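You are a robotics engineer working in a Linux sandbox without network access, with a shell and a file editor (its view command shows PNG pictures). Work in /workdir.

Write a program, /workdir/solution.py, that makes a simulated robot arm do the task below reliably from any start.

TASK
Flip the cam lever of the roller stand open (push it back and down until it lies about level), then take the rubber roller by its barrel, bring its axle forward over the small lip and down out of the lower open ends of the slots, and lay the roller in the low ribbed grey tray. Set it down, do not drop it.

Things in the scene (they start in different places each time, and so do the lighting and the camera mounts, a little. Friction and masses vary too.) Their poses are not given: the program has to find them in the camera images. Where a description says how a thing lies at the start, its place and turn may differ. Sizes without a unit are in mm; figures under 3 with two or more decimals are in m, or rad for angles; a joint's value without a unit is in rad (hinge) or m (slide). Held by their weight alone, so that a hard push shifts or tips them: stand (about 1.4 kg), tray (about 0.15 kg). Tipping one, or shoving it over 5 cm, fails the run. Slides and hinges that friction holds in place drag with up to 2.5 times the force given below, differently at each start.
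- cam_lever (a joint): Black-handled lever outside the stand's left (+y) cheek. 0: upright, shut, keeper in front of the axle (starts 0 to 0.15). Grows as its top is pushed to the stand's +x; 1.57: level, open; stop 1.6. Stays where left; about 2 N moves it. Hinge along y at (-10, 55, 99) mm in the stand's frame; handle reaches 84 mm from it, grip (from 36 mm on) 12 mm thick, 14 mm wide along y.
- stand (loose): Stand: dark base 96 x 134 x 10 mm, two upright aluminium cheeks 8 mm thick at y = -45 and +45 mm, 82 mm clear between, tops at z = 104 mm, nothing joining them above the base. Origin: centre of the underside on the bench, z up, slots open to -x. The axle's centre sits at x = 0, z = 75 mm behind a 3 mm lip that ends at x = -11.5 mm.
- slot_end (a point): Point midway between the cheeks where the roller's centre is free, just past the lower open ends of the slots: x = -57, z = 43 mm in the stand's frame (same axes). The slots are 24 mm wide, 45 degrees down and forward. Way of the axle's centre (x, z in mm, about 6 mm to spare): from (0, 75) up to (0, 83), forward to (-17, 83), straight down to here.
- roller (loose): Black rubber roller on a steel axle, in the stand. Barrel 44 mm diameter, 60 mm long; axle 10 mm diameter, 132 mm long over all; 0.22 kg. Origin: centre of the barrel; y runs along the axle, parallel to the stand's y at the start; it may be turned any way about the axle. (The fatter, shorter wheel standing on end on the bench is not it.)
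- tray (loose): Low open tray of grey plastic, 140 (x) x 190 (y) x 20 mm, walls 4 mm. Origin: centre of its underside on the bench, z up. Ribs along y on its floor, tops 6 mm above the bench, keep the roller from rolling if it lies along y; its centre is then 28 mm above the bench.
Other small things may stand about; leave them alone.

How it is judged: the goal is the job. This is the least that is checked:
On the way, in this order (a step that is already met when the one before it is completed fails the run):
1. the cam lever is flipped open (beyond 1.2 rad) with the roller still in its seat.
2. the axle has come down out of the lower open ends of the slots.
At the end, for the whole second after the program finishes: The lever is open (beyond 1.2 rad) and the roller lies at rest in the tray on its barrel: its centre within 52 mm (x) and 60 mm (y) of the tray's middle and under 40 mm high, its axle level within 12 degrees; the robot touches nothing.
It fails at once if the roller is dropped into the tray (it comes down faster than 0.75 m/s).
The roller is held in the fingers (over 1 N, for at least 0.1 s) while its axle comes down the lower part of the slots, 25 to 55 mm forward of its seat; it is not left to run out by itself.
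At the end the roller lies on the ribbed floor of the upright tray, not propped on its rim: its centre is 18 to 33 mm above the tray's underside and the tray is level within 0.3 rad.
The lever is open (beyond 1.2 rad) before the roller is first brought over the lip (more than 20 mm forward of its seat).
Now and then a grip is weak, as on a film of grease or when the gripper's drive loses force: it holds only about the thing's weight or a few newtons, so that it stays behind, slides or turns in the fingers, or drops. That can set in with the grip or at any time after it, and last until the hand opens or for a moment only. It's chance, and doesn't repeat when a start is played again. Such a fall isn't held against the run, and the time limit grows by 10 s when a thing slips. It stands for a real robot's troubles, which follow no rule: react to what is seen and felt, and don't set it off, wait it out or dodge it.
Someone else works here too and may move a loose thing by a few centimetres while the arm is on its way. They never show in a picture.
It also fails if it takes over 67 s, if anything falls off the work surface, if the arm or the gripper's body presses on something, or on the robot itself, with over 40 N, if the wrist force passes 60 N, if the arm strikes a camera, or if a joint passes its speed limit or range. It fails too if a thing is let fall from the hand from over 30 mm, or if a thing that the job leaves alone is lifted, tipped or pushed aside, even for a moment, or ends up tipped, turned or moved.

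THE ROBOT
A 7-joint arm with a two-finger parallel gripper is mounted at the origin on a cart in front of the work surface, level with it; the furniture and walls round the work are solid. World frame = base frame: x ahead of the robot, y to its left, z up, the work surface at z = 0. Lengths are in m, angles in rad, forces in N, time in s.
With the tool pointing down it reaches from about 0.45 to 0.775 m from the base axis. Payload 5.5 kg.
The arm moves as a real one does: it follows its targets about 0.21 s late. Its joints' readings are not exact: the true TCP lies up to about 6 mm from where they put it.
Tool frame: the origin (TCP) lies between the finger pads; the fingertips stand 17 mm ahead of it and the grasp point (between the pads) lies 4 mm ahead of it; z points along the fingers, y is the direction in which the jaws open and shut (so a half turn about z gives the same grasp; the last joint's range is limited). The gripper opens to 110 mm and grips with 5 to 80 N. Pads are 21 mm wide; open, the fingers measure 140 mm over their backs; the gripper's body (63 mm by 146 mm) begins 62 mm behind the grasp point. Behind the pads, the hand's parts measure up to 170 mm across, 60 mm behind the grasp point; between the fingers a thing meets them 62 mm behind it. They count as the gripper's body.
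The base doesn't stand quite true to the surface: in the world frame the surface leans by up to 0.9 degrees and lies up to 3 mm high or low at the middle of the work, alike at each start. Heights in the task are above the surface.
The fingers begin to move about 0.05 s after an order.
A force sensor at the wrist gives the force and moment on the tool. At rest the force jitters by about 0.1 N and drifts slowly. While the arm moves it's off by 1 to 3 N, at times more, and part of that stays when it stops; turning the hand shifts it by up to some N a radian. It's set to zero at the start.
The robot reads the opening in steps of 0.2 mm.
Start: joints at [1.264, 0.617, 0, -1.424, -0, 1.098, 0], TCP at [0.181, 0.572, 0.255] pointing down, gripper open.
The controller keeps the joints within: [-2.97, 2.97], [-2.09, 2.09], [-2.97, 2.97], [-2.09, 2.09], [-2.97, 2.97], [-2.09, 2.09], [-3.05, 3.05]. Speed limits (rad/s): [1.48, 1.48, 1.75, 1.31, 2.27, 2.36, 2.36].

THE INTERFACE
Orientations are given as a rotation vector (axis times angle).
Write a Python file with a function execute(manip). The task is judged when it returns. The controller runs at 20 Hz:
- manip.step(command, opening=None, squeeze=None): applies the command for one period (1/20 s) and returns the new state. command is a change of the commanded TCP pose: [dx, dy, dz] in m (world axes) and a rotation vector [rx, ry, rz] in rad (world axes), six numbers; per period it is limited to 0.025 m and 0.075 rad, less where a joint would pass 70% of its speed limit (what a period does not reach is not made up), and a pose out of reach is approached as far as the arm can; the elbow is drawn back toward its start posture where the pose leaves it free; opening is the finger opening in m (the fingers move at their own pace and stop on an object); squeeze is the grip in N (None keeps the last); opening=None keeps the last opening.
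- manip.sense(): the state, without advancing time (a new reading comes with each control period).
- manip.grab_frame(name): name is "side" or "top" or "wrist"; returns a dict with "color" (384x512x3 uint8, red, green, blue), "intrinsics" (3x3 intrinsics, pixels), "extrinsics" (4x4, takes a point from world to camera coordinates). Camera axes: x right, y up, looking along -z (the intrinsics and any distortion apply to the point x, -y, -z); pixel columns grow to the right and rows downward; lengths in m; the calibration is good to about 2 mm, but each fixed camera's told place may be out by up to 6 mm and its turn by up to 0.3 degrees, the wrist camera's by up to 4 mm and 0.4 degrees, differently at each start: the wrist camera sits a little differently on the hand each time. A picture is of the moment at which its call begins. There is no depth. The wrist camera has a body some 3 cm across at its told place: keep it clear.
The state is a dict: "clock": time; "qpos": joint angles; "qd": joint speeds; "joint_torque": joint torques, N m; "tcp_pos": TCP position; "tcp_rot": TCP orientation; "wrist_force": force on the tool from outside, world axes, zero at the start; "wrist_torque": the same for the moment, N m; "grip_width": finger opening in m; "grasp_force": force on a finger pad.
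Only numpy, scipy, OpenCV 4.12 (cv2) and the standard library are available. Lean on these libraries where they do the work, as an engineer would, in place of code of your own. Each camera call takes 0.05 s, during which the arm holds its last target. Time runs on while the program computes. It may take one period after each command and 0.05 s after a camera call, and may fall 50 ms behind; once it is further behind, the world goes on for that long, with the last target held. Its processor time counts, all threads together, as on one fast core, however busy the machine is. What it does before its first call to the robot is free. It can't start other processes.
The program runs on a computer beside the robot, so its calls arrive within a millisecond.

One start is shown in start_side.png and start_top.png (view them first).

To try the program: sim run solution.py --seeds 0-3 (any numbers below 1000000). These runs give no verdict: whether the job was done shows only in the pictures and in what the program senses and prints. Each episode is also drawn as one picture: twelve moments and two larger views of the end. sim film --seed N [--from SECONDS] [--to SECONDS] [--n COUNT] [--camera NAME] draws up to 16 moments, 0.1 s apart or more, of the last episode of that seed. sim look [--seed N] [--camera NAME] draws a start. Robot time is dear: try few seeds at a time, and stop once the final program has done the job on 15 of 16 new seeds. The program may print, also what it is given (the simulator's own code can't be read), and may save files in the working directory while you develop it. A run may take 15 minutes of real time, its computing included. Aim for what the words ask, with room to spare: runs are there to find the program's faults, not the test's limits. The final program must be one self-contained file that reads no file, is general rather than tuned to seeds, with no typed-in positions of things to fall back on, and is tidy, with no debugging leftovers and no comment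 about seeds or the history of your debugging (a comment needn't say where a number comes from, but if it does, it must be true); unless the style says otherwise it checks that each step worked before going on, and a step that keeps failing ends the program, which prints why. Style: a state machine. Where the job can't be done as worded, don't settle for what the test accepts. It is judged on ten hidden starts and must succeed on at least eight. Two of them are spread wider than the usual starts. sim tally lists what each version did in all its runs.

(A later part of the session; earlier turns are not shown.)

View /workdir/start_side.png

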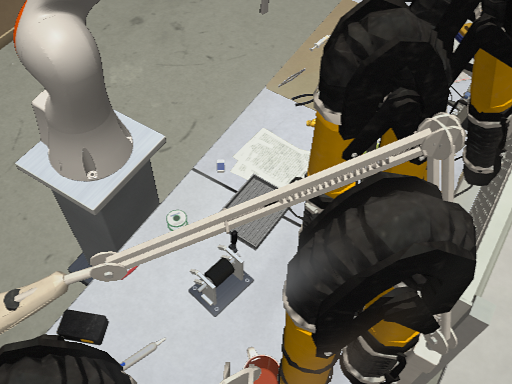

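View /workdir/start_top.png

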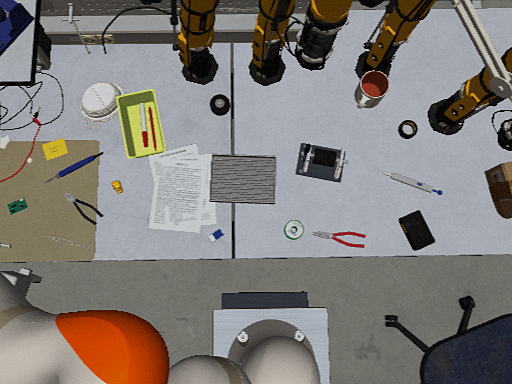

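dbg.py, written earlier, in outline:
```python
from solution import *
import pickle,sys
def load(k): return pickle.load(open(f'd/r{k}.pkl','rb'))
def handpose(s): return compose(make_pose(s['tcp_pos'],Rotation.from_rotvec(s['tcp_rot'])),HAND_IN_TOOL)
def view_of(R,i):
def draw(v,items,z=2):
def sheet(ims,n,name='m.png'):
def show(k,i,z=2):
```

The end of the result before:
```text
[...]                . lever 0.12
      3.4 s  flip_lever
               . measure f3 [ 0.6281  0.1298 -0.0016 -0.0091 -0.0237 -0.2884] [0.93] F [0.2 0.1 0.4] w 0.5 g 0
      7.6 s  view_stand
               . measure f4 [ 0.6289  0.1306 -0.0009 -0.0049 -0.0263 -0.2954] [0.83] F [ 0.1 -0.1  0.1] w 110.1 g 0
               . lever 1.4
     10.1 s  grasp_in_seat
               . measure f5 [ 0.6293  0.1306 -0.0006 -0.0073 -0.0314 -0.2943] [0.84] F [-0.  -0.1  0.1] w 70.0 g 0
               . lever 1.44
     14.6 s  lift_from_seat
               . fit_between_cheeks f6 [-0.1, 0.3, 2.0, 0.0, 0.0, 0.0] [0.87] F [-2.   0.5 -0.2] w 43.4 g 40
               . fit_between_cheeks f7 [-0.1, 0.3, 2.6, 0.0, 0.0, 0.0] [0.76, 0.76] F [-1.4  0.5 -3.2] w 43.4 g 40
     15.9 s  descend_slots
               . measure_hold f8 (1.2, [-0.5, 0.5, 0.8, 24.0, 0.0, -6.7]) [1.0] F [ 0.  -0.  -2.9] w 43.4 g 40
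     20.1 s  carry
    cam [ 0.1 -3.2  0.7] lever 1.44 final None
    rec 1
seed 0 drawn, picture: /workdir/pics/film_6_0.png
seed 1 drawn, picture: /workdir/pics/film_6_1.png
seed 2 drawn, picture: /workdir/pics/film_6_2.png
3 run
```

View /workdir/pics/film_6_2.png

```bash
cd /workdir; python3 -c "
from dbg import *
steps(1,24,26);print(load(1)['steps'][-1][0]['qpos'])"; sim film --seed 2 --from 24 --to 25.2 --n 4 --camera side;  sim film --help; sim look --camera foo
```

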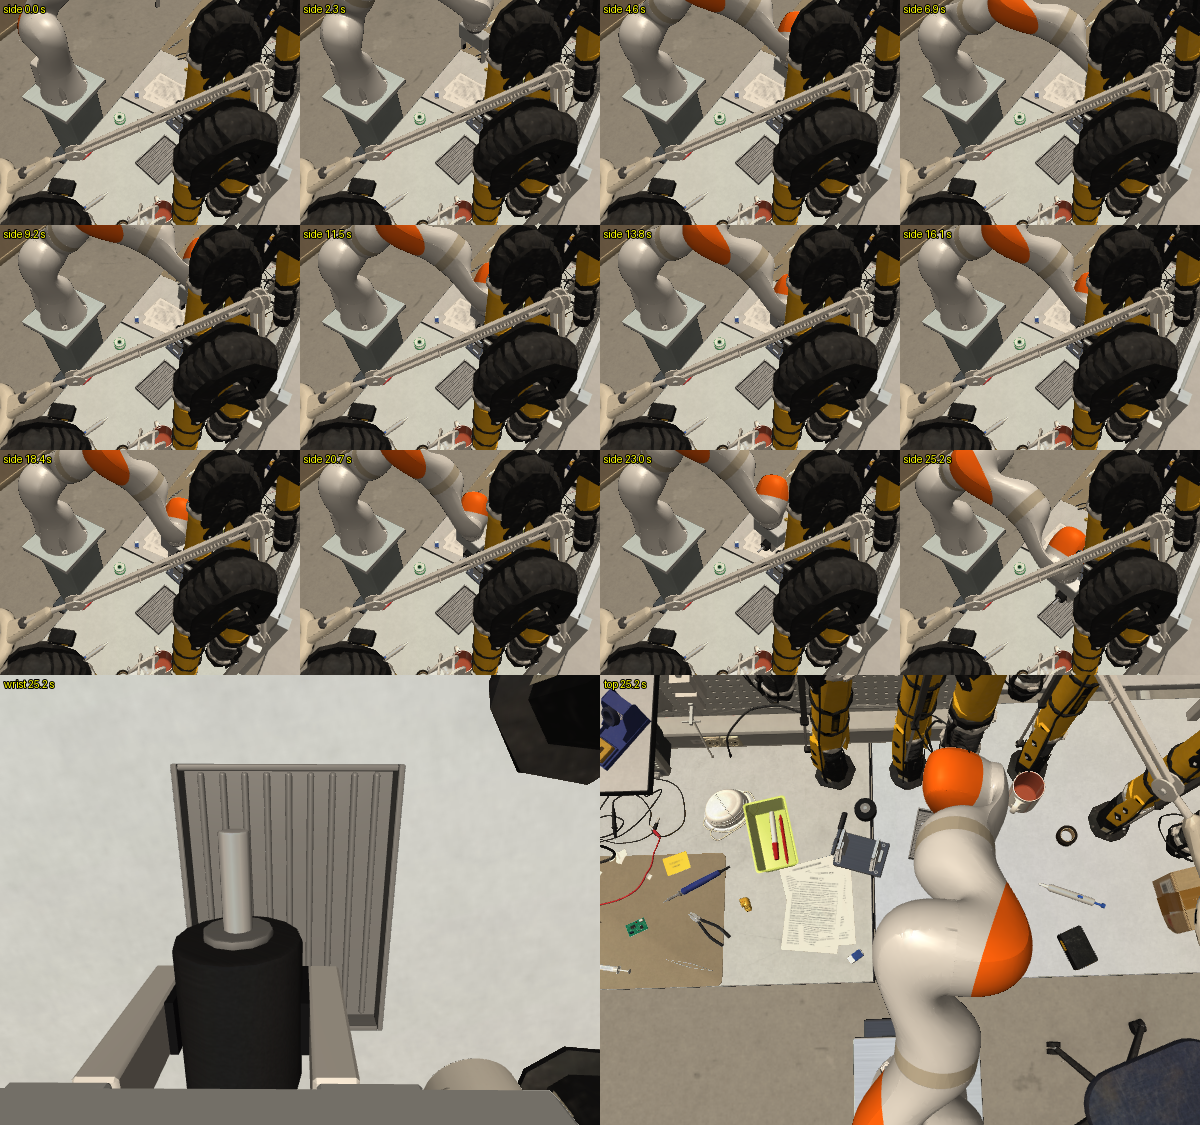

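```text
24.01 [530.6  13.7 139.2] [ 5.6 -4.8 -0. ] [-0.4 -1.3 -3.8] [-0.02  0.02  0.  ] 43.4 40.0
24.06 [535.7   8.9 139.1] [ 5.6 -4.8 -0. ] [-0.2 -0.4 -3.3] [0.   0.01 0.  ] 43.4 40.0
24.11 [541.1   4.  139.1] [ 5.6 -4.8 -0. ] [ 0.8  0.4 -2.6] [-0.    0.01 -0.  ] 43.4 40.0
24.16 [546.5  -0.8 139.1] [ 5.6 -4.8 -0. ] [ 0.1 -0.1 -3.3] [-0.    0.    0.01] 43.4 40.0
24.21 [552.   -5.6 139.1] [ 5.6 -4.8 -0. ] [ 0.6 -0.6 -1.5] [ 0. -0.  0.] 43.4 40.0
24.26 [557.5 -10.4 139.1] [ 5.6 -4.8 -0. ] [-0.5 -0.5 -3.5] [ 0.  0. -0.] 43.4 40.0
24.31 [563.  -15.2 139.1] [ 5.6 -4.8 -0. ] [-0.3 -0.6 -3.4] [ 0.01 -0.02  0.01] 43.4 40.0
24.36 [568.6 -20.  139.1] [ 5.6 -4.8 -0. ] [-1.2 -0.1 -3.4] [ 0.02 -0.02  0.01] 43.4 40.0
24.41 [574.2 -24.8 139.1] [ 5.6 -4.8 -0. ] [-0.6 -0.5 -3. ] [ 0.01 -0.    0.01] 43.4 40.0
24.46 [579.7 -29.6 139. ] [ 5.6 -4.8 -0. ] [-0.3 -0.9 -2.2] [ 0.   -0.01 -0.01] 43.4 40.0
24.51 [585.3 -34.4 139.1] [ 5.6 -4.8 -0. ] [-0.3 -1.  -2.7] [ 0.01 -0.01 -0.  ] 43.4 40.0
24.56 [590.8 -39.1 139. ] [ 5.6 -4.8 -0. ] [ 0.4 -1.5 -2.3] [ 0.01 -0.   -0.  ] 43.4 40.0
24.61 [596.4 -44.  139. ] [ 5.6 -4.8 -0. ] [ 0.2  0.  -3.8] [ 0.01 -0.02  0.  ] 43.4 40.0
24.66 [602.  -48.8 139. ] [ 5.6 -4.8 -0. ] [ 0.4 -0.4 -3.1] [ 0.01 -0.02  0.  ] 43.4 40.0
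24.71 [607.6 -53.6 139. ] [ 5.6 -4.8 -0. ] [-0.9 -1.4 -3.9] [ 0.02 -0.02  0.01] 43.4 40.0
24.76 [613.2 -58.3 139. ] [ 5.6 -4.8 -0. ] [ 0.3  0.1 -4. ] [ 0.02 -0.02  0.  ] 43.4 40.0
24.81 [618.8 -63.1 139. ] [ 5.6 -4.8 -0. ] [-0.   0.9 -3.6] [ 0.03 -0.01  0.  ] 43.4 40.0
24.86 [624.3 -68.  138.9] [ 4.6 -4.  -0. ] [-0.4  0.2 -3.1] [ 0.02 -0.01  0.01] 43.4 40.0
24.91 [629.8 -72.7 139. ] [ 3.7 -3.2 -0. ] [-0.1  0.9 -3.1] [ 0.02 -0.04  0.  ] 43.4 40.0
24.96 [635.  -77.2 139. ] [ 2.8 -2.4 -0. ] [ 0.7  1.2 -3.6] [-0.   -0.05  0.  ] 43.4 40.0
25.01 [639.8 -81.3 139. ] [ 1.9 -1.6 -0. ] [ 0.5  1.2 -3. ] [-0.01 -0.07  0.01] 43.4 40.0
25.06 [643.8 -84.9 139. ] [ 0.9 -0.8 -0. ] [-0.1 -0.4 -3.2] [-0.01 -0.08  0.  ] 43.4 40.0
25.11 [647.1 -87.8 138.9] [0. 0. 0.] [ 0.4 -1.  -3.7] [-0.02 -0.08  0.  ] 43.4 40.0
25.16 [649.6 -90.1 138.9] [0. 0. 0.] [ 0.9 -0.2 -3. ] [-0.03 -0.09 -0.01] 43.4 40.0
25.21 [651.2 -91.7 138.8] [0. 0. 0.] [ 0.9 -0.3 -3.3] [-0.01 -0.08  0.  ] 43.4 40.0
[-0.1262  0.8787 -0.0069 -1.271  -0.0217  0.9943 -1.4638]
picture: /workdir/pics/part_0_2.png
usage: sim film [-h] [--seed SEED] [--from START] [--to STOP] [--n N]
                [--camera CAMERA]

options:
  -h, --help       show this help message and exit
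  --seed SEED
  --from START
  --to STOP
  --n N
  --camera CAMERA
refused: cameras: side, top, wrist
```

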